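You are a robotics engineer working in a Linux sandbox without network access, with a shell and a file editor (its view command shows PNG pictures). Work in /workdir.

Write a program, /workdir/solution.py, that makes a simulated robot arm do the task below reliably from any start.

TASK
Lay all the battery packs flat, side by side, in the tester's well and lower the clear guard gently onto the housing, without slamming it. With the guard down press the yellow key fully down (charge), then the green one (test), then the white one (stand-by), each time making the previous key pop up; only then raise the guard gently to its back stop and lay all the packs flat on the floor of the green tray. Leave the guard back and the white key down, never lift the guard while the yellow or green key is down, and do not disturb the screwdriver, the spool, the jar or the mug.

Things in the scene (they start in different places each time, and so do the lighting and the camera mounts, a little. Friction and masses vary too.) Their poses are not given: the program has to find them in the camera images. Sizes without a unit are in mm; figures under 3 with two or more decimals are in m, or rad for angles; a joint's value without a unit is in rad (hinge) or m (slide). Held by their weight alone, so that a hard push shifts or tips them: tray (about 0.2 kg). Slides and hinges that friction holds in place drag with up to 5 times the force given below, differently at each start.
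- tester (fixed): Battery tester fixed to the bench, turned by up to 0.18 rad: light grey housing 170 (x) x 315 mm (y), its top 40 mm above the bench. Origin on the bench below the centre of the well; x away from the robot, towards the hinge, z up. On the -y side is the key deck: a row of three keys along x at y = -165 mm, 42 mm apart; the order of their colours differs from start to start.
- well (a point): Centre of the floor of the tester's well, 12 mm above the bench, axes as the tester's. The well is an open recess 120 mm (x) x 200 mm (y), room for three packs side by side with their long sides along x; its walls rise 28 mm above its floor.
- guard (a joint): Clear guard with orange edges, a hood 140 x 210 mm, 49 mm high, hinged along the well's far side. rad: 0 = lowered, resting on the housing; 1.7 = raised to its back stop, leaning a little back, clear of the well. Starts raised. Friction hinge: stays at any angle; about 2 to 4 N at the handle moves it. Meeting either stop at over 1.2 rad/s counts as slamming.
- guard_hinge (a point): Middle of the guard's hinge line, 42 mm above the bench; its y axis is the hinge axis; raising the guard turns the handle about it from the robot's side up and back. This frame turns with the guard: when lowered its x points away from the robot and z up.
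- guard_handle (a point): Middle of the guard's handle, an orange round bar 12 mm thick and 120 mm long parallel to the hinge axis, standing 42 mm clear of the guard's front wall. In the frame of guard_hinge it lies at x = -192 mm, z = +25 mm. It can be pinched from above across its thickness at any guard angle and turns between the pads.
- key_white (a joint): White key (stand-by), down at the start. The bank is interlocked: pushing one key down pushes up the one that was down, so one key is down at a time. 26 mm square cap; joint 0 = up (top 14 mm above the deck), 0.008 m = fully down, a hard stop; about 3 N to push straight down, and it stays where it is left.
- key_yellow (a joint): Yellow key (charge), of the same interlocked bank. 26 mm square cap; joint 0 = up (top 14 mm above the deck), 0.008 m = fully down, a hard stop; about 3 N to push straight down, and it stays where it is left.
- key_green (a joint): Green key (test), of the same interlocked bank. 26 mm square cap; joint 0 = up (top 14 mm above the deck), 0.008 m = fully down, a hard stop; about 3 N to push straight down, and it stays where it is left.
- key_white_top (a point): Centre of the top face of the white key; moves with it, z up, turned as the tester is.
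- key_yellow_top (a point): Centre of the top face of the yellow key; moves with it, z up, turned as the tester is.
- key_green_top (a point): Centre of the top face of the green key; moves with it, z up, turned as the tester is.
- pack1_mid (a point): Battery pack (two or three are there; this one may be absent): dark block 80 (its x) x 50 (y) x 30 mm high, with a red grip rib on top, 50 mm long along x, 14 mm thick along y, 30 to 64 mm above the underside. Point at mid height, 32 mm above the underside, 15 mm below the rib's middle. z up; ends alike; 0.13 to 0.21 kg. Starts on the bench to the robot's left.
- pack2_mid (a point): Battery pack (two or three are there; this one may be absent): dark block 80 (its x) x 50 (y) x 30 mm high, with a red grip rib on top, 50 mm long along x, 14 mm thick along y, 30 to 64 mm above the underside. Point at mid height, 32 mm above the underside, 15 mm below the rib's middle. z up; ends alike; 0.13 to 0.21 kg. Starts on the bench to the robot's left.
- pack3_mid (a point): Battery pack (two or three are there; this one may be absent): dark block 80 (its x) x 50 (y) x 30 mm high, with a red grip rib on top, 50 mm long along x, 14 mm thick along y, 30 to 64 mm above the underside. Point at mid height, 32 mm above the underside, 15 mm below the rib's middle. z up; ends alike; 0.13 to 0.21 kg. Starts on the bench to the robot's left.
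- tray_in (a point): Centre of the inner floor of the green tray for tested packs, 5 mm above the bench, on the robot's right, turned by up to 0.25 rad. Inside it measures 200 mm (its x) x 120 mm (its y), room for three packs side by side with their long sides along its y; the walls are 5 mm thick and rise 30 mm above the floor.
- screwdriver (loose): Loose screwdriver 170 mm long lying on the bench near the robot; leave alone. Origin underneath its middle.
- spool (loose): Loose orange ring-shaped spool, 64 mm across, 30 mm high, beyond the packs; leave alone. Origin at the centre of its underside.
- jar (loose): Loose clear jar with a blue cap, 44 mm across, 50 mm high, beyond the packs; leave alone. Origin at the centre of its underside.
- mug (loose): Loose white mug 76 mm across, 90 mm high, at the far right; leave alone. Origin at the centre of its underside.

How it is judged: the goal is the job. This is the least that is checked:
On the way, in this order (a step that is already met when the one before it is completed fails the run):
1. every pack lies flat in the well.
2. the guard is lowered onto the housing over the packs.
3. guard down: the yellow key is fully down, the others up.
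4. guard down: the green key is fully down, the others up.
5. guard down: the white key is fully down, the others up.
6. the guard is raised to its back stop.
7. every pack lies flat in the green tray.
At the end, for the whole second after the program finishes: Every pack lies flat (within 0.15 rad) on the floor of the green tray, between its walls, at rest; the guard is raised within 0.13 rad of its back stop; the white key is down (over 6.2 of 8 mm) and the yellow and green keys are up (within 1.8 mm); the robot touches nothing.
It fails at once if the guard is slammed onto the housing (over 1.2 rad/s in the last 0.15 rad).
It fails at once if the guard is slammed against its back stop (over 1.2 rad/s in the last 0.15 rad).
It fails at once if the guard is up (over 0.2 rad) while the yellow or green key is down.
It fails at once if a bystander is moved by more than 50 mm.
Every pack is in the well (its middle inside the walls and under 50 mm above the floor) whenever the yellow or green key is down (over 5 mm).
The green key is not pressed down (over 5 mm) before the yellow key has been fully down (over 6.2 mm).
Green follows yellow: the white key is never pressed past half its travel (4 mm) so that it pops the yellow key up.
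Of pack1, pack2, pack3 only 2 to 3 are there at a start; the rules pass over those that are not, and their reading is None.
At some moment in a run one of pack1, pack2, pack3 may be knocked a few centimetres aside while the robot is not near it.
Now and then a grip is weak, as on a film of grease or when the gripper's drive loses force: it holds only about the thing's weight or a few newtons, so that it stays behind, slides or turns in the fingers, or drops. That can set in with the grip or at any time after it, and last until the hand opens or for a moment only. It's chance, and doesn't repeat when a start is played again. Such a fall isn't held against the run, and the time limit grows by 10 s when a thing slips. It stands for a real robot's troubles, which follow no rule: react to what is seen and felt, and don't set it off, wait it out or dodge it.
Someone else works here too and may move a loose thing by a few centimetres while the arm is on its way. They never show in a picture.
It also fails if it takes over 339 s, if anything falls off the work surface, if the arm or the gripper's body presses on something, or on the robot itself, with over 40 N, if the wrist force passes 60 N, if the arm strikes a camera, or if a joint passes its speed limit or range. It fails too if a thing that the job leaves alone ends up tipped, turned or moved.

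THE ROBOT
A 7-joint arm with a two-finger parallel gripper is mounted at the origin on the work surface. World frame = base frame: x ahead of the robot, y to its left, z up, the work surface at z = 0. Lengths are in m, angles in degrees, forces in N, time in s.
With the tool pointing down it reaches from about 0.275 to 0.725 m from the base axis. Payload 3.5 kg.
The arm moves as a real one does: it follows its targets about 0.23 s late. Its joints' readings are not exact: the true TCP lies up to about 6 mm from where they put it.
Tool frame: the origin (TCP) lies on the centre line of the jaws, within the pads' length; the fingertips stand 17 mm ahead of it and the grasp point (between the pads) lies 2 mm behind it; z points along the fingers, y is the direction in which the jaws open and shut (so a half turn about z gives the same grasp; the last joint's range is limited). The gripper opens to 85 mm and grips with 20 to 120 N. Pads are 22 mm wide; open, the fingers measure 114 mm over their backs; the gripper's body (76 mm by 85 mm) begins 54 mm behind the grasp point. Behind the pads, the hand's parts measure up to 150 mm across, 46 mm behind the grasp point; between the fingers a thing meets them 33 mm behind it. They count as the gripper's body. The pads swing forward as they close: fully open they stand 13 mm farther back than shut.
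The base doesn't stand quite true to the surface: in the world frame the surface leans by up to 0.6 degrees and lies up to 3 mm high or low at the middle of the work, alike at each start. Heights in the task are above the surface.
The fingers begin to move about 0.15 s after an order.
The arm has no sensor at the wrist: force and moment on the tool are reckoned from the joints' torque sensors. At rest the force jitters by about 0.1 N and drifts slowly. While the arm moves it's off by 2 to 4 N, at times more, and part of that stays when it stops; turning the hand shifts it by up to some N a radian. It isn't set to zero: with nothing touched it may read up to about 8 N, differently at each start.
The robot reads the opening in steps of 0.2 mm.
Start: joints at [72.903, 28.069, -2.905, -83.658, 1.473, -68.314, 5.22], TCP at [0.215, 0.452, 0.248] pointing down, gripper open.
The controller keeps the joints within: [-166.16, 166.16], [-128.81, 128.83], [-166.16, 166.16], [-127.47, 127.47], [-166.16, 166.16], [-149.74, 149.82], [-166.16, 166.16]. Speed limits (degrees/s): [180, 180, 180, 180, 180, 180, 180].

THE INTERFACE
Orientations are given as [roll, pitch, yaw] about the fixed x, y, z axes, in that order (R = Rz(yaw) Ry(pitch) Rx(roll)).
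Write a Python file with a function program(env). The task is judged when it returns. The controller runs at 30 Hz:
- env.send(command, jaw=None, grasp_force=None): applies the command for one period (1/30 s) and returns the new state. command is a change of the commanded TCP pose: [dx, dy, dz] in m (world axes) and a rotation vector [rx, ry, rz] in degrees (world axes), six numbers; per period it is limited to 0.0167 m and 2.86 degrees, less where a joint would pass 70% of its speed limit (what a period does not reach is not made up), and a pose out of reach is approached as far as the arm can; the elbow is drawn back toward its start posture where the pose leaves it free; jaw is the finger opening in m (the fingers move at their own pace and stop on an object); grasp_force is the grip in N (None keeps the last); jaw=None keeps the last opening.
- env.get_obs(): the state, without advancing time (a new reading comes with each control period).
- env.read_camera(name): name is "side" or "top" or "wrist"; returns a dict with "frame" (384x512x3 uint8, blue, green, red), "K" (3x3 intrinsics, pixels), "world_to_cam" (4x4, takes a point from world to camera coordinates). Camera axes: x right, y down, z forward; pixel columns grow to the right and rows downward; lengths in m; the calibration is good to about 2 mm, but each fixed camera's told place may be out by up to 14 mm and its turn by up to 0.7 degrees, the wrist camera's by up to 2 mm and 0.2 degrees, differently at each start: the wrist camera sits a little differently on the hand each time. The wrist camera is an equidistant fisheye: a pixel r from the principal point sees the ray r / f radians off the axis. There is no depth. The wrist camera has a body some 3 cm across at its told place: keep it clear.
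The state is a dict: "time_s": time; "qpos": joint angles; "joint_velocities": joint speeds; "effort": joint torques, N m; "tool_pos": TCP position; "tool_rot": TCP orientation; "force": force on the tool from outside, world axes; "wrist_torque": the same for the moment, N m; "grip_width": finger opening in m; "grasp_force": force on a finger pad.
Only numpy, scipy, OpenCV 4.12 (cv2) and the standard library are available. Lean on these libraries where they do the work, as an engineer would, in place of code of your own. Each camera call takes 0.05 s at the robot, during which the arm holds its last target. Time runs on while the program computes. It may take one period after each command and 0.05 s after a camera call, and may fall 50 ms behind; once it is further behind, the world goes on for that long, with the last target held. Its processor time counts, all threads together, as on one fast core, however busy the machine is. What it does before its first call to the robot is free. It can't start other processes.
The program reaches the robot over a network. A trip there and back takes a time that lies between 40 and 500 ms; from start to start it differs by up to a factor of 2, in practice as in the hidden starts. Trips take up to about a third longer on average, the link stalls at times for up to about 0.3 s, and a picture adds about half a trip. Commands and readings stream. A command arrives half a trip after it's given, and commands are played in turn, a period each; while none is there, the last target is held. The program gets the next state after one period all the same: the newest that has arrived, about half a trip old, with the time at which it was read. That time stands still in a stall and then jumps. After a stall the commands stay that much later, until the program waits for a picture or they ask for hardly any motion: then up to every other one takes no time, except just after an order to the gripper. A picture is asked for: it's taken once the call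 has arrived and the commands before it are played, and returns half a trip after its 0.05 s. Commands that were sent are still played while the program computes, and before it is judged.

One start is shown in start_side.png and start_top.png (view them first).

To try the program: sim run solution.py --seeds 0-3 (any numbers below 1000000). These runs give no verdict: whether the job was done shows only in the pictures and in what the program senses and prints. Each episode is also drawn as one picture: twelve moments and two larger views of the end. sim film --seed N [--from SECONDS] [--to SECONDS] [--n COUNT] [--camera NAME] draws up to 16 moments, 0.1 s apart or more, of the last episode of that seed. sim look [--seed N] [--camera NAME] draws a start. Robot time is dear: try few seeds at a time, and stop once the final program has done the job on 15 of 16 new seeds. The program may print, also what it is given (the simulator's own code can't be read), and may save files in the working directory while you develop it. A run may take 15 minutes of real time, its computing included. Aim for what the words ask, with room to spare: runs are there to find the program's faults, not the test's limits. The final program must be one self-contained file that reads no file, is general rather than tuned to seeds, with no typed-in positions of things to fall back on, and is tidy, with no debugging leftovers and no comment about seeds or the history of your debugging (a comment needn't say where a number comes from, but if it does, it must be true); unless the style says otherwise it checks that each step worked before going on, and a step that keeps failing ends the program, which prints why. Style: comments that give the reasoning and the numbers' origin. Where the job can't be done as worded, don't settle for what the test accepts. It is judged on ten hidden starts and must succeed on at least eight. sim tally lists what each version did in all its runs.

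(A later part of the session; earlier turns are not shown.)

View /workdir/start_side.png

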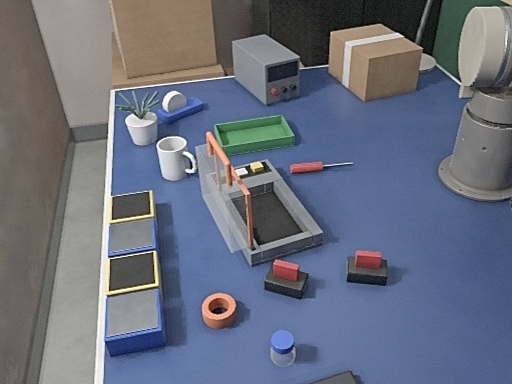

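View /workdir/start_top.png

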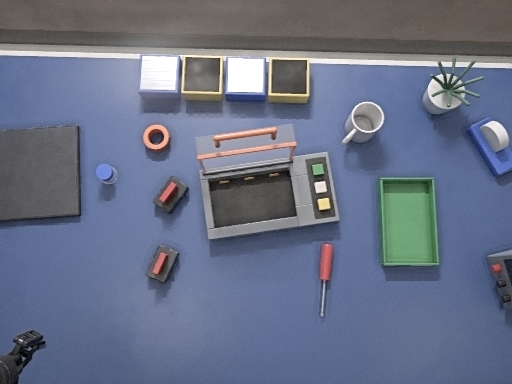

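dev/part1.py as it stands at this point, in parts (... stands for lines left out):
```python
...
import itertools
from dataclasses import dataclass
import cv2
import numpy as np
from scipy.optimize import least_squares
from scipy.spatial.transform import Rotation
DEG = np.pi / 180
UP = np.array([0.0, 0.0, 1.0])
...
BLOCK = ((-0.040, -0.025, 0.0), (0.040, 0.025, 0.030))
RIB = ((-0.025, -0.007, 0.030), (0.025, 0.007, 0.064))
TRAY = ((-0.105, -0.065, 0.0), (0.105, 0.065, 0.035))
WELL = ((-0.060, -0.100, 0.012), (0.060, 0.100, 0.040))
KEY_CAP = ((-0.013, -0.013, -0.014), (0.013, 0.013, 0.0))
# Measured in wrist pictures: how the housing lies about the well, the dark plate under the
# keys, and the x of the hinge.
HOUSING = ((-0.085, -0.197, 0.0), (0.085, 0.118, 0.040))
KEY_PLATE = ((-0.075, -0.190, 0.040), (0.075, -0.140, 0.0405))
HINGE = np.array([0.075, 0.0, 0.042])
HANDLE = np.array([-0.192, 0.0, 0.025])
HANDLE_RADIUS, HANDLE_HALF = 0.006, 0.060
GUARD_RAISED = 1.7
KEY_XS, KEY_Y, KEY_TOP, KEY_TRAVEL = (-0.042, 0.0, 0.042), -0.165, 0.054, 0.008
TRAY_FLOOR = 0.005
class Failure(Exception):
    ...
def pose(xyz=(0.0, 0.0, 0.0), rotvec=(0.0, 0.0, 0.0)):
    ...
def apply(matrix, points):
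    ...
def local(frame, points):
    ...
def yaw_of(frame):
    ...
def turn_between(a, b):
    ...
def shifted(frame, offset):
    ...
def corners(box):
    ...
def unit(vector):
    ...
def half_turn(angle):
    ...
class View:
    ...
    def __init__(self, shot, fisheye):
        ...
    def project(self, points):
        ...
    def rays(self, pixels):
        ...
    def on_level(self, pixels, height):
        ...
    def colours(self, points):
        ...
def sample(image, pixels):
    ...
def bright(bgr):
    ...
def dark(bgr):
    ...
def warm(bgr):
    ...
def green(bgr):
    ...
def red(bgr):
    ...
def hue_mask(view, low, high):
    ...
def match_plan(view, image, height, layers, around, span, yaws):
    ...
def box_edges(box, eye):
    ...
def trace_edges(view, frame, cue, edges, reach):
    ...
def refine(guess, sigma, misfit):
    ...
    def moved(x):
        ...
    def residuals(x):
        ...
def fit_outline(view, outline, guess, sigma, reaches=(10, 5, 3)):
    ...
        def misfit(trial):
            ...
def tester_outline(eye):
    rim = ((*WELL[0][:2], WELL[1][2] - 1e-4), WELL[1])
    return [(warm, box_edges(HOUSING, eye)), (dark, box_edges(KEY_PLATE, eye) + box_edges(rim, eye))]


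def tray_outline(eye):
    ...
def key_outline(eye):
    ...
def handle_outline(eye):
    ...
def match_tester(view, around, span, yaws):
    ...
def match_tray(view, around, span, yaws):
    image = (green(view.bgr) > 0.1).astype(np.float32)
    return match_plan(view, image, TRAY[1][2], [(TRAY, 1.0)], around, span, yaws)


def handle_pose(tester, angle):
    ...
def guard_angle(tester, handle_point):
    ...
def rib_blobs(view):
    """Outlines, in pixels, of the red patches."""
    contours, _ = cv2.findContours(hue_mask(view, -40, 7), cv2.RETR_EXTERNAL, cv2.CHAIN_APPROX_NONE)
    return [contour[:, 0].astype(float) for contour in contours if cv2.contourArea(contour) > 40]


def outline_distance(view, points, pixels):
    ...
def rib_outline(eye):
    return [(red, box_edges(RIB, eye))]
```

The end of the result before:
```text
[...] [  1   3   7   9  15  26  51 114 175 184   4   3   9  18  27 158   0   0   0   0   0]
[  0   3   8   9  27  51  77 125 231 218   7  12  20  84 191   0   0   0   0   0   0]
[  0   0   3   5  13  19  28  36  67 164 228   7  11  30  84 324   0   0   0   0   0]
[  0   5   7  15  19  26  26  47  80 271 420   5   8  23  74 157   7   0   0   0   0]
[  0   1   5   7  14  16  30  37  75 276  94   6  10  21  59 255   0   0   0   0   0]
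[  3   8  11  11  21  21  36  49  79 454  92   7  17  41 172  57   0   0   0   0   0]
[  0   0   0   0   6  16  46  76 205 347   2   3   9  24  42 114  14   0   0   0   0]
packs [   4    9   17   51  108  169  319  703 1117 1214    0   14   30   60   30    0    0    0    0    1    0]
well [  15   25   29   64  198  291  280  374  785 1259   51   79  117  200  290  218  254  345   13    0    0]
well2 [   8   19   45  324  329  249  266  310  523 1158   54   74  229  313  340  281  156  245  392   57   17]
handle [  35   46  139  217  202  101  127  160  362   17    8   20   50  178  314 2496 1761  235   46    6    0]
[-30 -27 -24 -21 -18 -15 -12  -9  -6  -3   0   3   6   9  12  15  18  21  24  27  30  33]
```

```bash
cd /workdir; python3 - <<'E'
s=open('dev/part1.py').read()
s=s.replace("((-0.085, -0.197, 0.0), (0.085, 0.118, 0.040))","((-0.085, -0.197, 0.0), (0.085, 0.1175, 0.040))")
s=s.replace("((-0.075, -0.190, 0.040), (0.075, -0.140, 0.0405))","((-0.0744, -0.190, 0.040), (0.0744, -0.140, 0.0405))")
s=s.replace("hue_mask(view, -40, 7)","hue_mask(view, -40, 5)")
s=s.replace("""    return [(warm, box_edges(HOUSING, eye)), (dark,""","""    # The housing's sides mirror the bench, so only edges of its top are to be trusted.
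    top = [edge for edge in box_edges(HOUSING, eye) if edge[0][2] > 0]
    return [(warm, top), (dark,""")
s=s.replace("""    image = (green(view.bgr) > 0.1).astype(np.float32)
""","""    image = np.clip(green(view.bgr), -0.1, 0.3) + 0.02 * bright(view.bgr)  # never quite uniform
""")
s=s.replace("""    return [(red, box_edges(RIB, eye))]""","""    \"\"\"Rounded edges make the rib look 0.3 mm smaller all round (measured).\"\"\"
    return [(red, box_edges(np.add(RIB, [(3e-4, 3e-4, 0.0), (-3e-4, -3e-4, -3e-4)]), eye))]""")
open('dev/part1.py','w').write(s)
E
cat > dev/part2.py <<'E'


# --------------------------------------------------------------------------------------- arm

PERIOD = 1 / 30
FINGERTIP = 0.017


def hand_pose(point, yaw, tilt=0.0, lean=0.0):
    """The hand pointing down with its camera side towards yaw.

    tilt swings the wrist away from the camera side, lean swings it the way the jaws open.
    """
    return pose(point, yaw * UP) @ pose(rotvec=(np.pi + lean, 0.0, 0.0)) @ pose(rotvec=(0.0, tilt, 0.0))


def smooth_steps(duration):
    """Shares of a move, one per period, that start and end at rest."""
    u = np.linspace(0, 1, int(duration / PERIOD) + 2)[1:]
    return u * u * (3 - 2 * u)


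class Arm:
    """Keeps the commanded pose, which the controller only takes changes of."""

    def __init__(self, env):
        self.env = env
        self.state = env.get_obs()
        self.target = self.tcp

    @property
    def tcp(self):
        turn = Rotation.from_euler("xyz", self.state["tool_rot"], degrees=True)
        return pose(self.state["tool_pos"], turn.as_rotvec())

    @property
    def force(self):
        return np.array(self.state["force"])

    @property
    def width(self):
        return self.state["grip_width"]

    @property
    def time(self):
        return self.state["time_s"]

    def step(self, target, jaw=None, grip=None):
        change = np.r_[target[:3, 3] - self.target[:3, 3], turn_between(self.target, target) / DEG]
        self.state = self.env.send(change, jaw, grip)
        self.target = target

    def hold(self, seconds):
        for _ in range(round(seconds / PERIOD)):
            self.step(self.target)

    def move(self, goal, speed=0.2, abort=None):
        """A straight move at the given mean speed; returns False if abort() cut it short."""
        start = self.target
        shift, turn = goal[:3, 3] - start[:3, 3], turn_between(start, goal)
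        distance = np.linalg.norm(shift)
        # The square root keeps the acceleration of short moves under 1 m/s2.
        duration = max(distance / speed, np.linalg.norm(turn) / (45 * DEG), np.sqrt(6 * distance), 0.2)
        for share in smooth_steps(duration):
            target = pose(rotvec=share * turn) @ start
            target[:3, 3] = start[:3, 3] + share * shift
            self.step(target)
            if abort is not None and abort():
                return False
        return True

    def settle(self):
        """Wait until the readings show that the arm has come to rest."""
        self.hold(0.4)
        for _ in range(60):
            near = np.linalg.norm(self.tcp[:3, 3] - self.target[:3, 3]) < 0.0015
            if near and np.abs(self.state["joint_velocities"]).max() < 0.7:
                return
            self.step(self.target)

    def look(self):
        """A wrist picture at rest. Also forgets whatever part of the commands was not carried out."""
        self.hold(0.5)
        view = View(self.env.read_camera("wrist"), fisheye=True)
        self.state = self.env.get_obs()
        if np.linalg.norm(self.tcp[:3, 3] - self.target[:3, 3]) > 0.0015:
            self.hold(0.5)
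            view = View(self.env.read_camera("wrist"), fisheye=True)
            self.state = self.env.get_obs()
            self.target = self.tcp
        return view

    def order_jaw(self, width, grip=None):
        self.step(self.target, width, grip)

    def set_jaw(self, width, grip=None):
        """Order an opening and wait until the fingers have moved and stopped."""
        first = self.width
        self.order_jaw(width, grip)
        last, since = first, self.time
        for _ in range(60):
            self.step(self.target)
            if abs(self.width - last) > 3e-4:
                last, since = self.width, self.time
            elif abs(last - first) > 0.002 and self.time - since > 0.15:
                return

    def mean_force(self):
        readings = []
        for _ in range(5):
            self.step(self.target)
            readings.append(self.force)
        return np.mean(readings, axis=0)

    def creep(self, direction, travel, free_force, push, lead):
        """From rest, advance until something pushes back with push N; returns whether it did.

        The arm gives only about 1 mm in 35 N (measured), and its readings are half a second
        behind the commands. So the command is kept within lead of the last position read, which
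        bounds the force however late that reading is. Beyond that it advances only very slowly.
        """
        start, origin, sent = self.target, self.tcp[:3, 3], 0.0
        while True:
            reached = (self.tcp[:3, 3] - origin) @ direction
            if (free_force - self.force) @ direction > push:
                self.step(shifted(start, max(reached, sent - lead) * direction))
                return True
            if sent >= travel + lead:
                return False
            sent += np.clip(reached + lead - sent, 0.0003 * PERIOD, 0.004 * PERIOD)
            self.step(shifted(start, sent * direction))


# --------------------------------------------------------------------------------------- job

PACK_TILT = 13 * DEG
PACK_GRIP_HEIGHT = 0.057
PACK_JAW, PACK_GRIP = 0.040, 25
HANDLE_JAW, HANDLE_GRIP = 0.032, 30
GUARD_LEAN = 12 * DEG
SLOTS = (-0.0625, 0.0, 0.0625)


@dataclass
class Pack:
    frame: np.ndarray
    flat: bool = True

    @property
    def point(self):
        return self.frame[:3, 3]


class Job:
    def __init__(self, env):
        self.arm = Arm(env)
        top = View(env.read_camera("top"), fisheye=False)
        middle = top.on_level(top.centre, 0.0)
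        self.tester, tester_match = match_tester(top, middle, 0.4, np.linspace(-0.2, 0.2, 9))
        self.tray, tray_match = match_tray(top, middle, 0.5, np.linspace(-0.3, 0.3, 7))
        if min(tester_match, tray_match) < 0.5:
            raise Failure("the top camera does not show both the tester and the tray")
        self.packs = []
        for blob in rib_blobs(top):
            outline = top.on_level(blob, 0.05)
            point = outline.mean(axis=0) * (1, 1, 0)
            axis = np.linalg.svd(outline - outline.mean(axis=0))[2][0]
            if 0.038 < np.ptp(outline @ axis) < 0.075 and local(self.tester, point)[1] > HOUSING[1][1]:
                self.packs.append(Pack(pose(point, half_turn(np.arctan2(axis[1], axis[0])) * UP)))
        if not 2 <= len(self.packs) <= 3:
            raise Failure(f"the top camera shows {len(self.packs)} packs")

    def say(self, text):
        print(f"{self.arm.time:6.1f} s  {text}")

    def floor_height(self, point):
        x, y, _ = local(self.tester, point)
        if abs(x) < WELL[1][0] and abs(y) < WELL[1][1]:
            return apply(self.tester, (x, y, WELL[0][2]))[2]
        x, y, _ = local(self.tray, point)
        if abs(x) < TRAY[1][0] and abs(y) < TRAY[1][1]:
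            return apply(self.tray, (x, y, TRAY_FLOOR))[2]
        return self.tester[2, 3]

    def packs_in(self, view):
        packs = []
        for blob in rib_blobs(view):
            outline = view.on_level(blob, 0.055)
            point = outline.mean(axis=0)
            axis = np.linalg.svd(outline - point, full_matrices=False)[2][0]
            if not sample(view.clear, blob[None]).all() or cv2.contourArea(blob.astype(np.float32)) < 400:
                continue
            point[2] = self.floor_height(point)
            guess = pose(point, half_turn(np.arctan2(axis[1], axis[0])) * UP)
            rib = corners(RIB)
            frame = refine(guess, (0.03, 0.03, 0, 0, 0, 1), lambda trial: outline_distance(view, apply(trial, rib), blob[::3]) / 2)
            error = outline_distance(view, apply(frame, rib), blob)
            frame, agree = fit_outline(view, rib_outline, frame, (0.005, 0.005, 0.0007, 0, 0, 0.1), (3,))
            self.say(f"   blob {np.round(frame[:3,3]*1000,1)} {yaw_of(frame)/DEG:.1f} {error.mean():.2f} {error.std():.2f} {agree}")
            packs.append(Pack(frame, error.std() < 1.2))
        return packs

    def survey_tester(self):
        self.arm.move(hand_pose(apply(self.tester, (-0.085, -0.03, 0.15)), yaw_of(self.tester), PACK_TILT))
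        view = self.arm.look()
        rough, match = match_tester(view, self.tester[:3, 3], 0.045, yaw_of(self.tester) + np.linspace(-0.08, 0.08, 7))
        self.tester, agree = fit_outline(view, tester_outline, rough, (0.01, 0.01, 0.01, 0.003, 0.003, 0.03))
        self.say(f"tester {np.round(self.tester[:3,3]*1000,1)} {Rotation.from_matrix(self.tester[:3,:3]).as_euler('xyz',degrees=True).round(2)} {match:.2f} {agree}")

    def pick(self, pack):
        arm = self.arm
        yaw = yaw_of(pack.frame)
        arm.order_jaw(PACK_JAW)
        arm.move(hand_pose(apply(pack.frame, (-0.035, 0, 0.125)), yaw, PACK_TILT))
        seen = min(self.packs_in(arm.look()), key=lambda p: np.linalg.norm(p.point - pack.point))
        pack.frame = seen.frame
        grasp = hand_pose(pack.point + PACK_GRIP_HEIGHT * UP, yaw_of(pack.frame), PACK_TILT)
        arm.move(shifted(grasp, 0.04 * UP))
        arm.look()
        arm.move(grasp, 0.05)
        arm.hold(0.2)
        arm.set_jaw(0.0, PACK_GRIP)
        arm.look()
        self.say(f"grip {arm.width:.4f} {arm.state['grasp_force']:.1f}")

    def put(self, pack, slot, via):
        arm = self.arm
        height = 0.070 + PACK_GRIP_HEIGHT
        arm.move(shifted(arm.target, (height - arm.target[2, 3]) * UP), 0.1)
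        arm.look()
        if via:
            x, y, _ = local(self.tester, pack.point)
            if x > 0:
                arm.move(hand_pose(apply(self.tester, (-0.006, y, height)), yaw_of(slot), PACK_TILT))
        arm.move(hand_pose((*slot[:2, 3], height), yaw_of(slot), PACK_TILT), 0.15)
        view = arm.look()
        if via:
            T, agree = fit_outline(view, tester_outline, self.tester, (0.003, 0.003, 0.003, 0, 0, 0.01), (5, 3))
            self.say(f"   tester again {np.round((T[:3,3]-self.tester[:3,3])*1000,1)} {agree}")
        else:
            T, agree = fit_outline(view, tray_outline, self.tray, (0.003, 0.003, 0.003, 0, 0, 0.01), (5, 3))
            self.say(f"   tray again {np.round((T[:3,3]-self.tray[:3,3])*1000,1)} {agree}")
        arm.move(hand_pose(slot[:3, 3] + (PACK_GRIP_HEIGHT + 0.006) * UP, yaw_of(slot), PACK_TILT), 0.06)
        arm.settle()
        touched = arm.creep(-UP, 0.011, arm.mean_force(), 5, 0.0008)
        self.say(f"put {touched} {(arm.tcp[2,3]-slot[2,3]-PACK_GRIP_HEIGHT)*1000:.1f}")
        arm.set_jaw(PACK_JAW)
        arm.move(shifted(arm.target, (0.125 - PACK_GRIP_HEIGHT) * UP))
        pack.frame = slot

    def look_at_keys(self):
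        self.arm.move(hand_pose(apply(self.tester, (-0.10, -0.13, 0.13)), yaw_of(self.tester) - np.pi / 2))
        view = self.arm.look()
        frame, agree = fit_outline(view, tester_outline, self.tester, (0.004, 0.004, 0.004, 0, 0, 0.01), (7, 4, 3))
        depths = []
        for x in KEY_XS:
            top, _ = fit_outline(view, key_outline, frame @ pose((x, KEY_Y, KEY_TOP - 0.004)), (0, 0, 0.01, 0, 0, 0), (5, 3))
            depths.append(KEY_TOP - local(frame, top[:3, 3])[2])
        grid = np.array([[(x + a, KEY_Y + b, 0.05) for a in (-0.005, 0, 0.005) for b in (-0.005, 0, 0.005)] for x in KEY_XS])
        colours = np.median(view.colours(apply(frame, grid)), axis=1)
        g = int(np.argmax(green(colours)))
        y = max(set(range(3)) - {g}, key=lambda i: warm(colours[i]))
        keys = {"green": g, "yellow": y, "white": 3 - g - y}
        self.say(f"keys {np.round((frame[:3,3]-self.tester[:3,3])*1000,1)} {agree} {keys} {np.round(np.array(depths)*1000,1)} {colours.round().tolist()}")
        return frame, keys, depths

    def press(self, frame, index):
        arm = self.arm
        top = hand_pose(apply(frame, (KEY_XS[index], KEY_Y, KEY_TOP + FINGERTIP)), yaw_of(frame) - np.pi / 2)
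        arm.move(shifted(top, 0.025 * UP))
        arm.move(shifted(top, 0.005 * UP))
        arm.settle()
        free = arm.mean_force()
        arm.move(shifted(top, -0.003 * UP), 0.008)
        arm.settle()
        drag = arm.mean_force()[2] - free[2]
        hit = arm.creep(-UP, 0.009, free, max(drag + 10, 20), 0.0008)
        self.say(f"press drag {drag:.1f} {hit} depth {(top[2,3]-arm.tcp[2,3])*1000:.1f}")
        arm.move(shifted(top, 0.03 * UP))

    def guard_hand(self, point, angle):
        return hand_pose(point, yaw_of(self.tester) - np.pi / 2, lean=-GUARD_LEAN * angle / GUARD_RAISED)

    def look_at_handle(self, frame, angle):
        guess = handle_pose(frame, angle)
        self.arm.move(self.guard_hand(guess[:3, 3], angle) @ pose((-0.03, 0, -0.065)))
        view = self.arm.look()
        view.clear[:] = 1
        handle, agree = fit_outline(view, handle_outline, guess, (0.01, 0.01, 0.01, 0, 0, 0.01), (14, 6, 3))
        self.say(f"handle {np.round(local(guess, handle[:3,3])*1000,1)} {agree} angle {guard_angle(frame, handle[:3,3]):.3f}")
        return handle[:3, 3]

    def swing(self, frame, point, angle, goal, goal_point):
        arm = self.arm
        grasp = self.guard_hand(point, angle)
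        arm.move(grasp @ pose((0, 0, -0.04)))
        arm.move(grasp, 0.05)
        arm.settle()
        free = arm.mean_force()
        arm.set_jaw(0.0, HANDLE_GRIP)
        self.say(f"handle grip {arm.width:.4f} {np.round(arm.mean_force()-free,1)}")
        sense = np.sign(goal - angle)
        first = point - handle_pose(frame, angle)[:3, 3]
        last = goal_point - handle_pose(frame, goal)[:3, 3]
        hinge, axis = apply(frame, HINGE), frame[:3, 1]
        stop = goal - sense * 0.03
        give = np.zeros(2)
        drags = []
        for share in smooth_steps(abs(stop - angle) / 0.2 + 0.5):
            now = angle + share * (stop - angle)
            nominal = handle_pose(frame, now)[:3, 3]
            radial = unit(nominal - hinge)
            tangent = sense * np.cross(axis, radial)
            load = arm.force - free
            across = np.array([load @ radial, load @ axis])
            give += (across - np.clip(across, -4, 4)) * 4e-5 * PERIOD
            drags.append(-load @ tangent)
            arm.step(self.guard_hand(nominal + first + share * (last - first) + give[0] * radial + give[1] * axis, now))
            if np.linalg.norm(load) > 40:
                raise Failure("swing force")
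        arm.settle()
        drag = np.median(drags)
        hit = arm.creep(tangent, 0.012, free, drag + 10, 0.001)
        self.say(f"swing drag {drag:.1f} give {give*1000} {hit} {guard_angle(frame, arm.tcp[:3,3]):.3f}")
        arm.set_jaw(HANDLE_JAW)
        arm.move(arm.target @ pose((0, 0, -0.05)))

    def run(self):
        arm = self.arm
        self.survey_tester()
        self.packs.sort(key=lambda p: np.linalg.norm(p.point - self.tester[:3, 3]))
        for pack, y in zip(self.packs, SLOTS):
            self.pick(pack)
            self.put(pack, self.tester @ pose((-0.006, y, WELL[0][2])), True)
        arm.move(hand_pose(apply(self.tester, (-0.06, -0.02, 0.14)), yaw_of(self.tester), PACK_TILT))
        self.packs_in(arm.look())
        frame, keys, depths = self.look_at_keys()
        arm.order_jaw(HANDLE_JAW)
        arm.move(self.guard_hand(apply(frame, (-0.02, -0.03, 0.30)), 1.0))
        raised = self.look_at_handle(frame, GUARD_RAISED)
        self.swing(frame, raised, GUARD_RAISED, 0.0, handle_pose(frame, 0.0)[:3, 3])
        self.look_at_handle(frame, 0.0)
        arm.order_jaw(0.0, 60)
        frame, keys, depths = self.look_at_keys()
        for name in ("yellow", "green", "white"):
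            self.press(frame, keys[name])
            frame, keys, depths = self.look_at_keys()
        arm.order_jaw(HANDLE_JAW)
        low = self.look_at_handle(frame, 0.0)
        self.swing(frame, low, 0.0, GUARD_RAISED, raised)
        self.look_at_handle(frame, GUARD_RAISED)
        arm.move(self.guard_hand(apply(frame, (-0.02, -0.03, 0.30)), 1.0))
        tray_look = lambda: hand_pose(apply(self.tray, (-0.02, 0.07, 0.15)), yaw_of(self.tray) - np.pi / 2, PACK_TILT)
        arm.move(tray_look())
        view = arm.look()
        rough, match = match_tray(view, self.tray[:3, 3], 0.07, np.linspace(-0.35, 0.35, 15))
        self.tray, agree = fit_outline(view, tray_outline, rough, (0.01, 0.01, 0.01, 0.003, 0.003, 0.03))
        self.say(f"tray {np.round(self.tray[:3,3]*1000,1)} {Rotation.from_matrix(self.tray[:3,:3]).as_euler('xyz',degrees=True).round(2)} {match:.2f} {agree}")
        for pack, x in zip(self.packs, SLOTS):
            self.pick(pack)
            self.put(pack, self.tray @ pose((x, 0, TRAY_FLOOR), -np.pi / 2 * UP), False)
        arm.move(tray_look())
        self.packs_in(arm.look())


def program(env):
    try:
        Job(env).run()
    except Failure as failure:
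        print(f"Stopped: {failure}")
E
cat > dev/rec.py <<'E'


import pickle as _pk, traceback as _tb
class _Rec:
    def __init__(s,env): s.env=env; s.log=[]; s.pics=[]; s.name=None; s.n=0
    def send(s,c,jaw=None,grasp_force=None):
        o=s.env.send(c,jaw,grasp_force); s.log.append((np.array(c),jaw,grasp_force,o))
        if len(s.log)-s.n>=10: s.flush()
        return o
    def flush(s,pic=None):
        if s.name:
            _pk.dump((s.log[s.n:],pic),s.f); s.f.flush(); s.n=len(s.log)
    def get_obs(s): return s.env.get_obs()
    def read_camera(s,n):
        c=s.env.read_camera(n)
        if s.name is None:
            s.name='/workdir/data/run_%d.pkl'%(int(abs(c['world_to_cam'][0,3]*1e7))%100000); print('REC',s.name); s.f=open(s.name,'wb')
        s.flush((n,c,s.env.get_obs())); return c
_program=program
def program(env):
    r=_Rec(env)
    try: _program(r)
    except Exception: print(_tb.format_exc())
    finally: r.flush()
E
cat > dev/load.py <<'E'
import pickle,numpy as np,cv2
def load(n):
    f=open(f'/workdir/data/run_{n}.pkl','rb'); log=[];pics=[]
    while True:
        try: l,p=pickle.load(f)
        except Exception: break
        log+=l
        if p: pics.append(p)
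    return log,pics
def sheet(pics,path,cols=4,scale=1):
    ims=[]
    for i,p in pics:
        im=p[1]['frame'].copy(); cv2.putText(im,f"{i} t={p[2]['time_s']:.1f}",(5,375),0,.6,(0,255,255),2); ims.append(cv2.resize(im,None,fx=scale,fy=scale,interpolation=cv2.INTER_AREA))
    while len(ims)%cols: ims.append(ims[0]*0)
    cv2.imwrite(path,np.vstack([np.hstack(ims[i:i+cols]) for i in range(0,len(ims),cols)]))
def dump(log,t0,t1,k=2):
    np.set_printoptions(precision=1,suppress=True,linewidth=200)
    C=np.cumsum([l[0][:3] for l in log],0)+log[0][3]['tool_pos']
    for c,l in list(zip(C,log))[::k]:
        o=l[3]
        if t0<=o['time_s']<=t1: print(f"{o['time_s']:.2f}",c*1000,o['tool_pos']*1000,o['force'],f"w {o['grip_width']*1000:.1f} g {o['grasp_force']:.1f}",l[1] if l[1] is not None else '')
E
cat dev/part1.py dev/part2.py > dev/sol.py; python3 - <<'E'
import sys,glob,pickle,time
sys.path.insert(0,'/workdir/dev')
from sol import *
for f in sorted(glob.glob('/workdir/data/starts/*')):
    D=pickle.load(open(f,'rb'))
    class E:
        get_obs=lambda s:D['obs']
        read_camera=lambda s,n:D[n]
    t=time.time();j=Job(E()); print(j.tray[:2,3].round(3),round(yaw_of(j.tray),2),[(p.point[:2].round(2).tolist(),round(yaw_of(p.frame)/DEG)) for p in j.packs],round(time.time()-t,2))
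T=hand_pose((0,0,0),-np.pi/2,lean=-0.2); print(T[:3,2]); print(hand_pose((0,0,0),0,0.2)[:3,2])
E
```

```text
[ 0.513 -0.339] -0.1 [([0.41, 0.23], -28), ([0.46, 0.37], -6), ([0.56, 0.26], 12)] 0.41
[ 0.478 -0.327] 0.2 [([0.42, 0.25], 9), ([0.56, 0.27], -15)] 0.5
[ 0.479 -0.363] -0.2 [([0.4, 0.25], -17), ([0.44, 0.38], -20), ([0.57, 0.26], 31)] 0.33
[ 0.513 -0.315] 0.0 [([0.41, 0.27], -28), ([0.46, 0.4], -33), ([0.58, 0.28], -34)] 0.34
[ 0.499 -0.34 ] 0.2 [([0.43, 0.27], 3), ([0.5, 0.38], 20)] 0.33
[ 0.488 -0.376] -0.1 [([0.41, 0.26], -1), ([0.58, 0.23], -17)] 0.32
[ 0.53  -0.328] -0.2 [([0.41, 0.25], -22), ([0.48, 0.41], -15), ([0.58, 0.25], 15)] 0.34
[ 0.462 -0.339] 0.2 [([0.4, 0.26], -22), ([0.59, 0.27], 17)] 0.43
[ 0.515 -0.349] 0.1 [([0.41, 0.28], -15), ([0.57, 0.27], -2)] 0.43
[ 0.488 -0.357] 0.0 [([0.42, 0.24], -7), ([0.47, 0.38], 9)] 0.39
[ 0.489 -0.324] 0.2 [([0.42, 0.27], 8), ([0.45, 0.39], -25)] 0.48
[ 0.527 -0.36 ] 0.0 [([0.4, 0.26], -14), ([0.43, 0.41], 27), ([0.57, 0.24], -21)] 0.42
[ 0.527 -0.358] 0.3 [([0.41, 0.24], -1), ([0.47, 0.37], -1), ([0.54, 0.23], 32)] 0.42
[ 0.54  -0.327] 0.0 [([0.42, 0.26], -11), ([0.49, 0.41], -3), ([0.58, 0.27], 23)] 0.48
[ 0.461 -0.346] 0.0 [([0.4, 0.28], -12), ([0.48, 0.41], 14), ([0.54, 0.26], -5)] 0.46
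[ 0.484 -0.348] 0.0 [([0.42, 0.25], -9), ([0.57, 0.25], -33)] 0.49
[ 0.452 -0.319] 0.2 [([0.42, 0.28], 25), ([0.44, 0.41], 19), ([0.54, 0.29], 22)] 0.5
[ 0.512 -0.325] 0.1 [([0.43, 0.24], -34), ([0.59, 0.24], 33)] 0.45
[ 0.498 -0.32 ] 0.0 [([0.48, 0.42], -11), ([0.54, 0.25], 18)] 0.45
[ 0.496 -0.348] -0.2 [([0.41, 0.26], -2), ([0.58, 0.24], -25)] 0.48
[-1.98669331e-01 -1.21649880e-17 -9.80066578e-01]
[ 1.98669331e-01 -1.20023540e-16 -9.80066578e-01]
```

```bash
cd /workdir; sed -i 's/lean=-GUARD_LEAN/lean=GUARD_LEAN/' dev/part2.py; cat dev/part1.py dev/part2.py dev/rec.py > dev/run.py; time sim run dev/run.py --seeds 1
```

```text
seed 1: stopped at 53.56 s: the force at the wrist passed 60 N (53.56 s, 0.14 s of it while the program computed)
  peaks (forces smoothed over 0.04 s; joint_speed as a share of its limit): {'wrist_N': 62.02, 'joint_speed': 0.22}; upsets: ['pack2 knocked at 42.2 s']
  printed:
    REC /workdir/data/run_81885.pkl
       4.8 s  tester [588.9  43.9  -0.6] [-0.01 -0.16 -0.81] 0.69 421
       7.0 s     blob [ 5.542e+02  2.737e+02 -4.000e-01] 17.9 -0.23 0.60 44
      11.1 s  grip 0.0136 27.4
      15.7 s     tester again [-1.9 -0.7  0.2] 209
      20.6 s  put True -0.3
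      24.8 s     blob [429.7 262.8  -0.7] 22.2 -0.53 0.65 39
      24.8 s     blob [456.8 392.7  -0.5] 13.5 0.02 0.75 30
      29.1 s  grip 0.0136 25.7
      33.4 s     tester again [-1.5 -0.3 -0.4] 177
      39.2 s  put True -1.2
      43.6 s     blob [455.6 391.7  -0.7] 12.7 -0.39 0.60 41
      47.9 s  grip 0.0134 29.4
      52.5 s     tester again [-1.9  0.2 -1.2] 144
seed 1 drawn, picture: /workdir/pics/film_48_1.png
1 run

real	2m7.430s
user	0m0.040s
sys	0m0.016s
```

```bash
cd /workdir; python3 - <<'E'
import sys; sys.path.insert(0,'dev')
from load import *
log,pics=load(81885)
sheet(list(enumerate(pics))[1:],'data/m.png',4,0.9)
dump(log,16.5,21.5,3); print(); dump(log,52,60,1)
E
```

View /workdir/data/m.png

```text
16.53 [580.7 -18.7  71.1] [582.2 -18.7 106.1] [-6.6 -3.4 -3. ] w 13.4 g 25.2 
16.64 [580.7 -18.7  70.3] [581.8 -18.6  97.2] [-6.8 -3.2 -3.1] w 13.4 g 25.2 
16.73 [580.7 -18.7  70.3] [581.9 -18.6  91.8] [-7.4 -4.2 -2.3] w 13.4 g 25.2 
16.84 [580.7 -18.7  70.3] [582.1 -18.5  84.3] [-6.6 -3.8 -3.1] w 13.4 g 25.2 
16.93 [580.7 -18.7  70.3] [581.8 -18.5  79.4] [-6.6 -4.  -3.7] w 13.4 g 25.2 
17.02 [580.7 -18.7  70.3] [581.7 -18.5  76.7] [-7.  -4.9 -3.5] w 13.4 g 25.2 
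17.14 [580.7 -18.7  70.3] [582.1 -18.5  75.4] [-6.9 -4.2 -3. ] w 13.4 g 25.2 
17.24 [580.7 -18.7  70.3] [582.2 -18.5  75.1] [-6.9 -3.8 -2.9] w 13.4 g 25.2 
17.33 [580.7 -18.7  70.3] [582.2 -18.5  74.9] [-6.9 -3.9 -3. ] w 13.4 g 25.2 
17.44 [580.7 -18.7  70.1] [582.1 -18.5  74.7] [-6.7 -4.  -3. ] w 13.4 g 25.2 
17.52 [580.7 -18.7  69.7] [582.1 -18.5  74.6] [-6.6 -4.1 -3. ] w 13.4 g 25.2 
17.63 [580.7 -18.7  69.3] [582.1 -18.5  74.5] [-6.7 -3.9 -3. ] w 13.4 g 25.2 
17.73 [580.7 -18.7  69.2] [582.  -18.5  74.5] [-6.7 -3.9 -3. ] w 13.4 g 25.2 
17.82 [580.7 -18.7  69.1] [582.  -18.5  74.3] [-6.6 -3.5 -2.9] w 13.4 g 25.2 
17.89 [580.7 -18.7  68.9] [582.  -18.5  74.1] [-6.6 -3.5 -2.7] w 13.4 g 25.2 
18.04 [580.7 -18.7  68.6] [582.  -18.5  73.6] [-6.9 -3.5 -3. ] w 13.4 g 25.2 
18.12 [580.7 -18.7  68.2] [582.  -18.5  73.4] [-6.8 -3.8 -2.8] w 13.4 g 25.2 
18.24 [580.7 -18.7  68. ] [582.  -18.5  73.3] [-6.7 -4.  -2.7] w 13.4 g 25.2 
18.32 [580.7 -18.7  67.9] [582.  -18.5  73.1] [-6.8 -4.2 -2.6] w 13.4 g 25.2 
18.44 [580.7 -18.7  67.7] [582.  -18.5  72.9] [-7.2 -4.1 -2.5] w 13.4 g 25.2 
18.54 [580.7 -18.7  67.4] [582.  -18.5  72.5] [-7.  -4.1 -2.6] w 13.4 g 25.2 
18.62 [580.7 -18.7  67. ] [582.  -18.5  72.3] [-7.  -4.3 -2.9] w 13.4 g 25.2 
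18.73 [580.7 -18.7  66.9] [582.  -18.5  72.1] [-6.7 -4.5 -2.9] w 13.4 g 25.2 
18.82 [580.7 -18.7  66.7] [582.  -18.5  71.9] [-6.7 -4.4 -2.9] w 13.4 g 25.2 
18.93 [580.7 -18.7  66.5] [582.  -18.5  71.6] [-6.6 -4.7 -2.6] w 13.4 g 25.2 
19.03 [580.7 -18.7  66.1] [582.  -18.5  71.3] [-6.7 -5.2 -2.8] w 13.4 g 25.2 
19.14 [580.7 -18.7  65.8] [582.  -18.5  71.1] [-6.5 -5.2 -2.7] w 13.4 g 25.2 
19.23 [580.7 -18.7  65.7] [582.  -18.5  70.9] [-6.5 -5.4 -2.7] w 13.4 g 25.2 
19.33 [580.7 -18.7  65.5] [582.  -18.5  70.7] [-6.2 -5.2 -2.8] w 13.4 g 25.2 
19.43 [580.7 -18.7  65.2] [582.  -18.5  70.4] [-6.  -5.3 -3. ] w 13.4 g 25.2 
19.52 [580.7 -18.7  64.9] [582.  -18.5  70.1] [-6.1 -5.7 -3.2] w 13.4 g 25.2 
19.64 [580.7 -18.7  64.7] [582.  -18.5  69.9] [-6.2 -5.5 -3. ] w 13.4 g 25.2 
19.74 [580.7 -18.7  64.5] [582.  -18.5  69.7] [-6.5 -5.7 -3. ] w 13.4 g 25.2 
19.80 [580.7 -18.7  64.4] [582.  -18.5  69.6] [-6.4 -5.7 -3.1] w 13.4 g 25.2 
19.94 [580.7 -18.7  64.1] [582.  -18.5  69.2] [-6.3 -5.8 -3.1] w 13.4 g 25.2 
19.98 [580.7 -18.7  63.8] [582.  -18.5  69.1] [-6.4 -5.7 -3.1] w 13.4 g 25.2 
20.14 [580.7 -18.7  63.6] [582.  -18.5  68.7] [-6.6 -5.7 -3.4] w 13.4 g 25.2 
20.24 [580.7 -18.7  63.3] [582.  -18.5  68.5] [-6.7 -5.9 -3.4] w 13.4 g 25.2 
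20.33 [580.7 -18.7  63.1] [582.  -18.5  68.3] [-6.6 -5.6 -3.8] w 13.4 g 25.2 
20.43 [580.7 -18.7  62.9] [582.1 -18.6  68.2] [-7.1 -5.6 -1.4] w 13.4 g 25.6 
20.53 [580.7 -18.7  62.9] [582.3 -18.6  68.2] [-7.3 -5.7  0.9] w 13.4 g 25.9 
20.64 [580.7 -18.7  63.7] [582.5 -18.6  68.2] [-8.  -5.7  4.5] w 13.4 g 26.4 
20.70 [580.7 -18.7  63.7] [582.6 -18.7  68.2] [-8.5 -5.7  6.8] w 13.4 g 26.7 
20.81 [580.7 -18.7  63.7] [582.8 -18.7  68.1] [-9.1 -5.8  9. ] w 13.6 g 27.0 
20.93 [580.7 -18.7  63.7] [582.9 -18.7  68.1] [-9.2 -5.8  9.2] w 13.6 g 27.1 
21.03 [580.7 -18.7  63.7] [582.6 -18.6  67.8] [-7.2 -6.2 -1.2] w 17.1 g 0.0 
21.14 [580.7 -18.7  63.7] [582.4 -18.6  67.7] [-6.5 -7.  -1.6] w 33.0 g 0.0 
21.24 [580.7 -18.7  63.7] [582.1 -18.5  67.3] [-6.2 -6.6 -2.3] w 40.0 g 0.0 
21.30 [580.7 -18.7  63.7] [582.4 -18.6  67.6] [-5.9 -6.  -1.8] w 40.0 g 0.0 
21.42 [580.7 -18.7  64.1] [581.9 -18.5  67.3] [-6.3 -5.9 -1.8] w 40.0 g 0.0 

52.02 [582.5 106.3 122.9] [582.3 109.  127.1] [-6.7 -3.6 -4. ] w 13.4 g 27.8 
52.05 [582.5 106.3 122.9] [582.6 108.5 127.1] [-6.8 -3.6 -3.9] w 13.4 g 27.8 
52.08 [582.5 106.3 122.9] [582.8 108.2 127.1] [-6.5 -4.  -3.7] w 13.4 g 27.8 
52.11 [582.5 106.3 122.9] [583. 108. 127.] [-6.6 -3.7 -3.6] w 13.4 g 27.8 
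52.52 [582.5 106.3 122.7] [583.6 106.9 126.9] [-6.5 -3.6 -3.4] w 13.4 g 27.8 
52.56 [582.5 106.3 122.1] [583.6 106.9 126.9] [-6.5 -3.5 -3.3] w 13.4 g 27.8 
52.60 [582.5 106.3 121.1] [583.6 106.9 126.9] [-6.5 -3.6 -3.2] w 13.4 g 27.8 
52.63 [582.5 106.3 119.8] [583.6 106.8 126.9] [-6.5 -3.7 -3.3] w 13.4 g 27.8 
52.66 [582.5 106.3 118.1] [583.6 106.8 126.9] [-6.5 -3.6 -3.2] w 13.4 g 27.8 
52.69 [582.5 106.3 116.2] [583.6 106.8 126.9] [-6.6 -3.5 -3.2] w 13.4 g 27.8 
52.73 [582.5 106.3 114.1] [583.6 106.8 126.9] [-6.6 -3.5 -3.3] w 13.4 g 27.8 
52.76 [582.5 106.3 111.8] [583.6 106.7 126.9] [-6.6 -3.5 -3.3] w 13.4 g 27.8 
52.79 [582.5 106.3 109.2] [583.6 106.7 126.9] [-6.6 -3.5 -3.3] w 13.4 g 27.8 
52.83 [582.5 106.3 106.6] [583.6 106.7 126.9] [-6.6 -3.6 -3.3] w 13.4 g 27.8 
52.87 [582.5 106.3 103.8] [583.6 106.7 126.9] [-6.6 -3.5 -3.2] w 13.4 g 27.8 
52.88 [582.5 106.3 100.9] [583.6 106.7 126.9] [-6.7 -3.4 -3.2] w 13.4 g 27.8 
52.90 [582.5 106.3  98. ] [583.7 106.7 126.9] [-6.7 -3.6 -3.1] w 13.4 g 27.8 
52.93 [582.5 106.3  95.1] [583.7 106.6 126.7] [-6.5 -3.4 -2.8] w 13.4 g 27.8 
52.98 [582.5 106.3  92.2] [583.7 106.5 126.1] [-6.9 -3.8 -2.5] w 13.4 g 27.8 
53.01 [582.5 106.3  89.4] [584.2 106.6 125.5] [-6.9 -4.4 -2.7] w 13.4 g 27.9 
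53.04 [582.5 106.3  86.6] [584.9 106.8 124.8] [-6.2 -4.1 -2. ] w 13.4 g 27.9 
53.08 [582.5 106.3  83.9] [585.4 106.9 123.7] [-6.3 -4.3 -1.6] w 13.4 g 27.9 
53.13 [582.5 106.3  81.4] [585.2 106.8 120.6] [-6.3 -3.9 -1.5] w 13.4 g 27.9 
53.17 [582.5 106.3  79.1] [584.9 106.7 118.4] [-6.3 -3.4 -1.9] w 13.4 g 27.9 
53.17 [582.5 106.3  76.9] [584.8 106.6 117.8] [-6.  -3.3 -2.1] w 13.4 g 27.9 
53.21 [582.5 106.3  75. ] [584.5 106.5 115.4] [-6.2 -2.8 -2.9] w 13.4 g 27.9 
53.24 [582.5 106.3  73.4] [584.3 106.4 112.9] [-5.8 -3.3 -2.6] w 13.4 g 27.9 
53.29 [582.5 106.3  72.1] [584.2 106.4 109.2] [-6.3 -4.1 -1.1] w 13.4 g 27.9 
53.33 [582.5 106.3  71.1] [584.2 106.4 106.6] [-6.9 -4.2 -1.3] w 13.4 g 27.9 
53.37 [582.5 106.3  70.5] [584.1 106.4 103.2] [-7.2 -4.1 -1.9] w 13.4 g 27.9 
53.40 [582.5 106.3  70.3] [584.  106.4 100.4] [-6.9 -4.4 -2.6] w 13.4 g 27.9 
53.43 [582.5 106.3  70.3] [584.  106.4  97.7] [-7.3 -4.  -2.7] w 13.4 g 27.9
```

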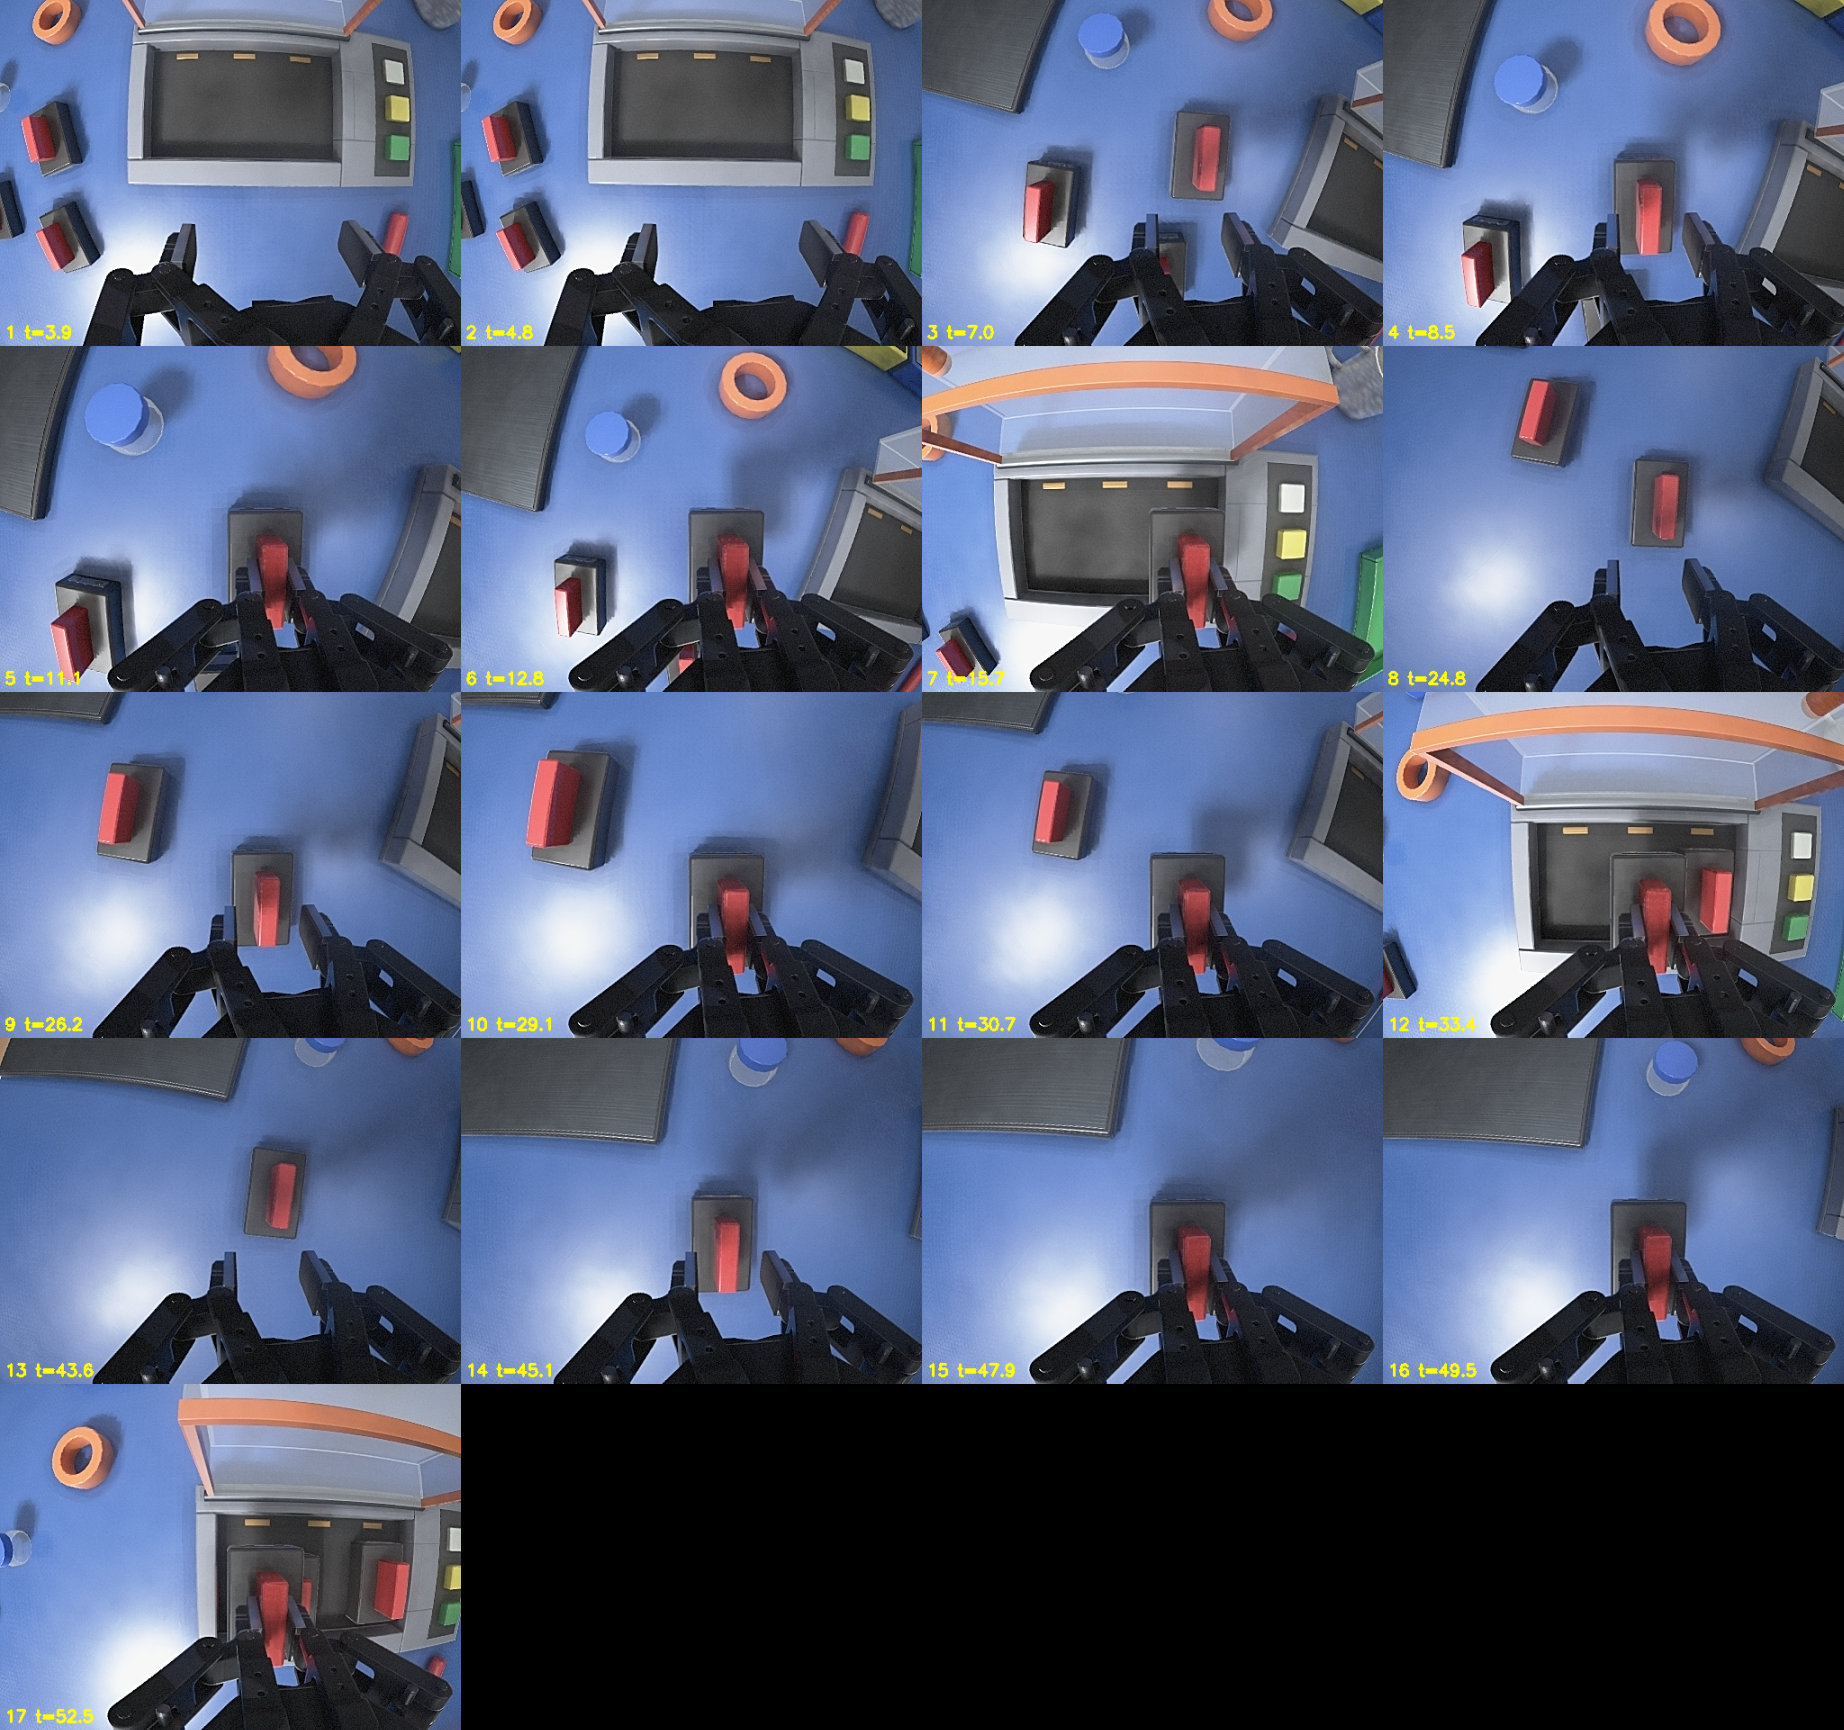

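```bash
cd /workdir; python3 - <<'E'
import sys; sys.path.insert(0,'dev')
from load import *
from part1 import *
log,pics=load(81885)
dump(log,41.9,42.5,3)
for i in [5,6,7,10,11,12,15,16,17]:
    v=View(pics[i][1],True)
    m=hue_mask(v,-40,5)
    col=m[150:340,296:312].sum(1)>8; r=np.nonzero(col)[0]+150
    print(i,r.min(),r.max(),len(r), m[215:235,270:335].sum(1).mean())
E
```

```text
41.92 [471.2 267.4 124.5] [536.4 139.9 132.6] [-3.7 -4.9 -2. ] w 40.0 g 0.0 
42.02 [458.8 292.6 123.8] [524.9 163.5 131.9] [-5.6 -3.8 -2.9] w 40.0 g 0.0 
42.12 [447.2 316.3 123.1] [513.6 186.7 131.3] [-3.8 -6.6 -1.9] w 40.0 g 0.0 
42.23 [436.5 337.8 122.5] [499.7 215.1 130.8] [-5.5 -5.8 -2.2] w 40.0 g 0.0 
42.33 [427.2 356.6 122. ] [487.2 241.7 131.4] [-4.  -5.3 -1.4] w 40.0 g 0.0 
42.42 [419.5 372.2 121.5] [473.4 266.8 129.9] [-5.6 -5.5 -1.7] w 40.0 g 0.0 
5 210 313 104 35.35
6 210 313 104 34.8
7 209 313 105 35.95
10 208 312 105 35.85
11 208 312 105 35.35
12 207 312 106 37.15
15 209 313 105 36.75
16 209 312 104 36.45
17 208 312 105 37.75
```

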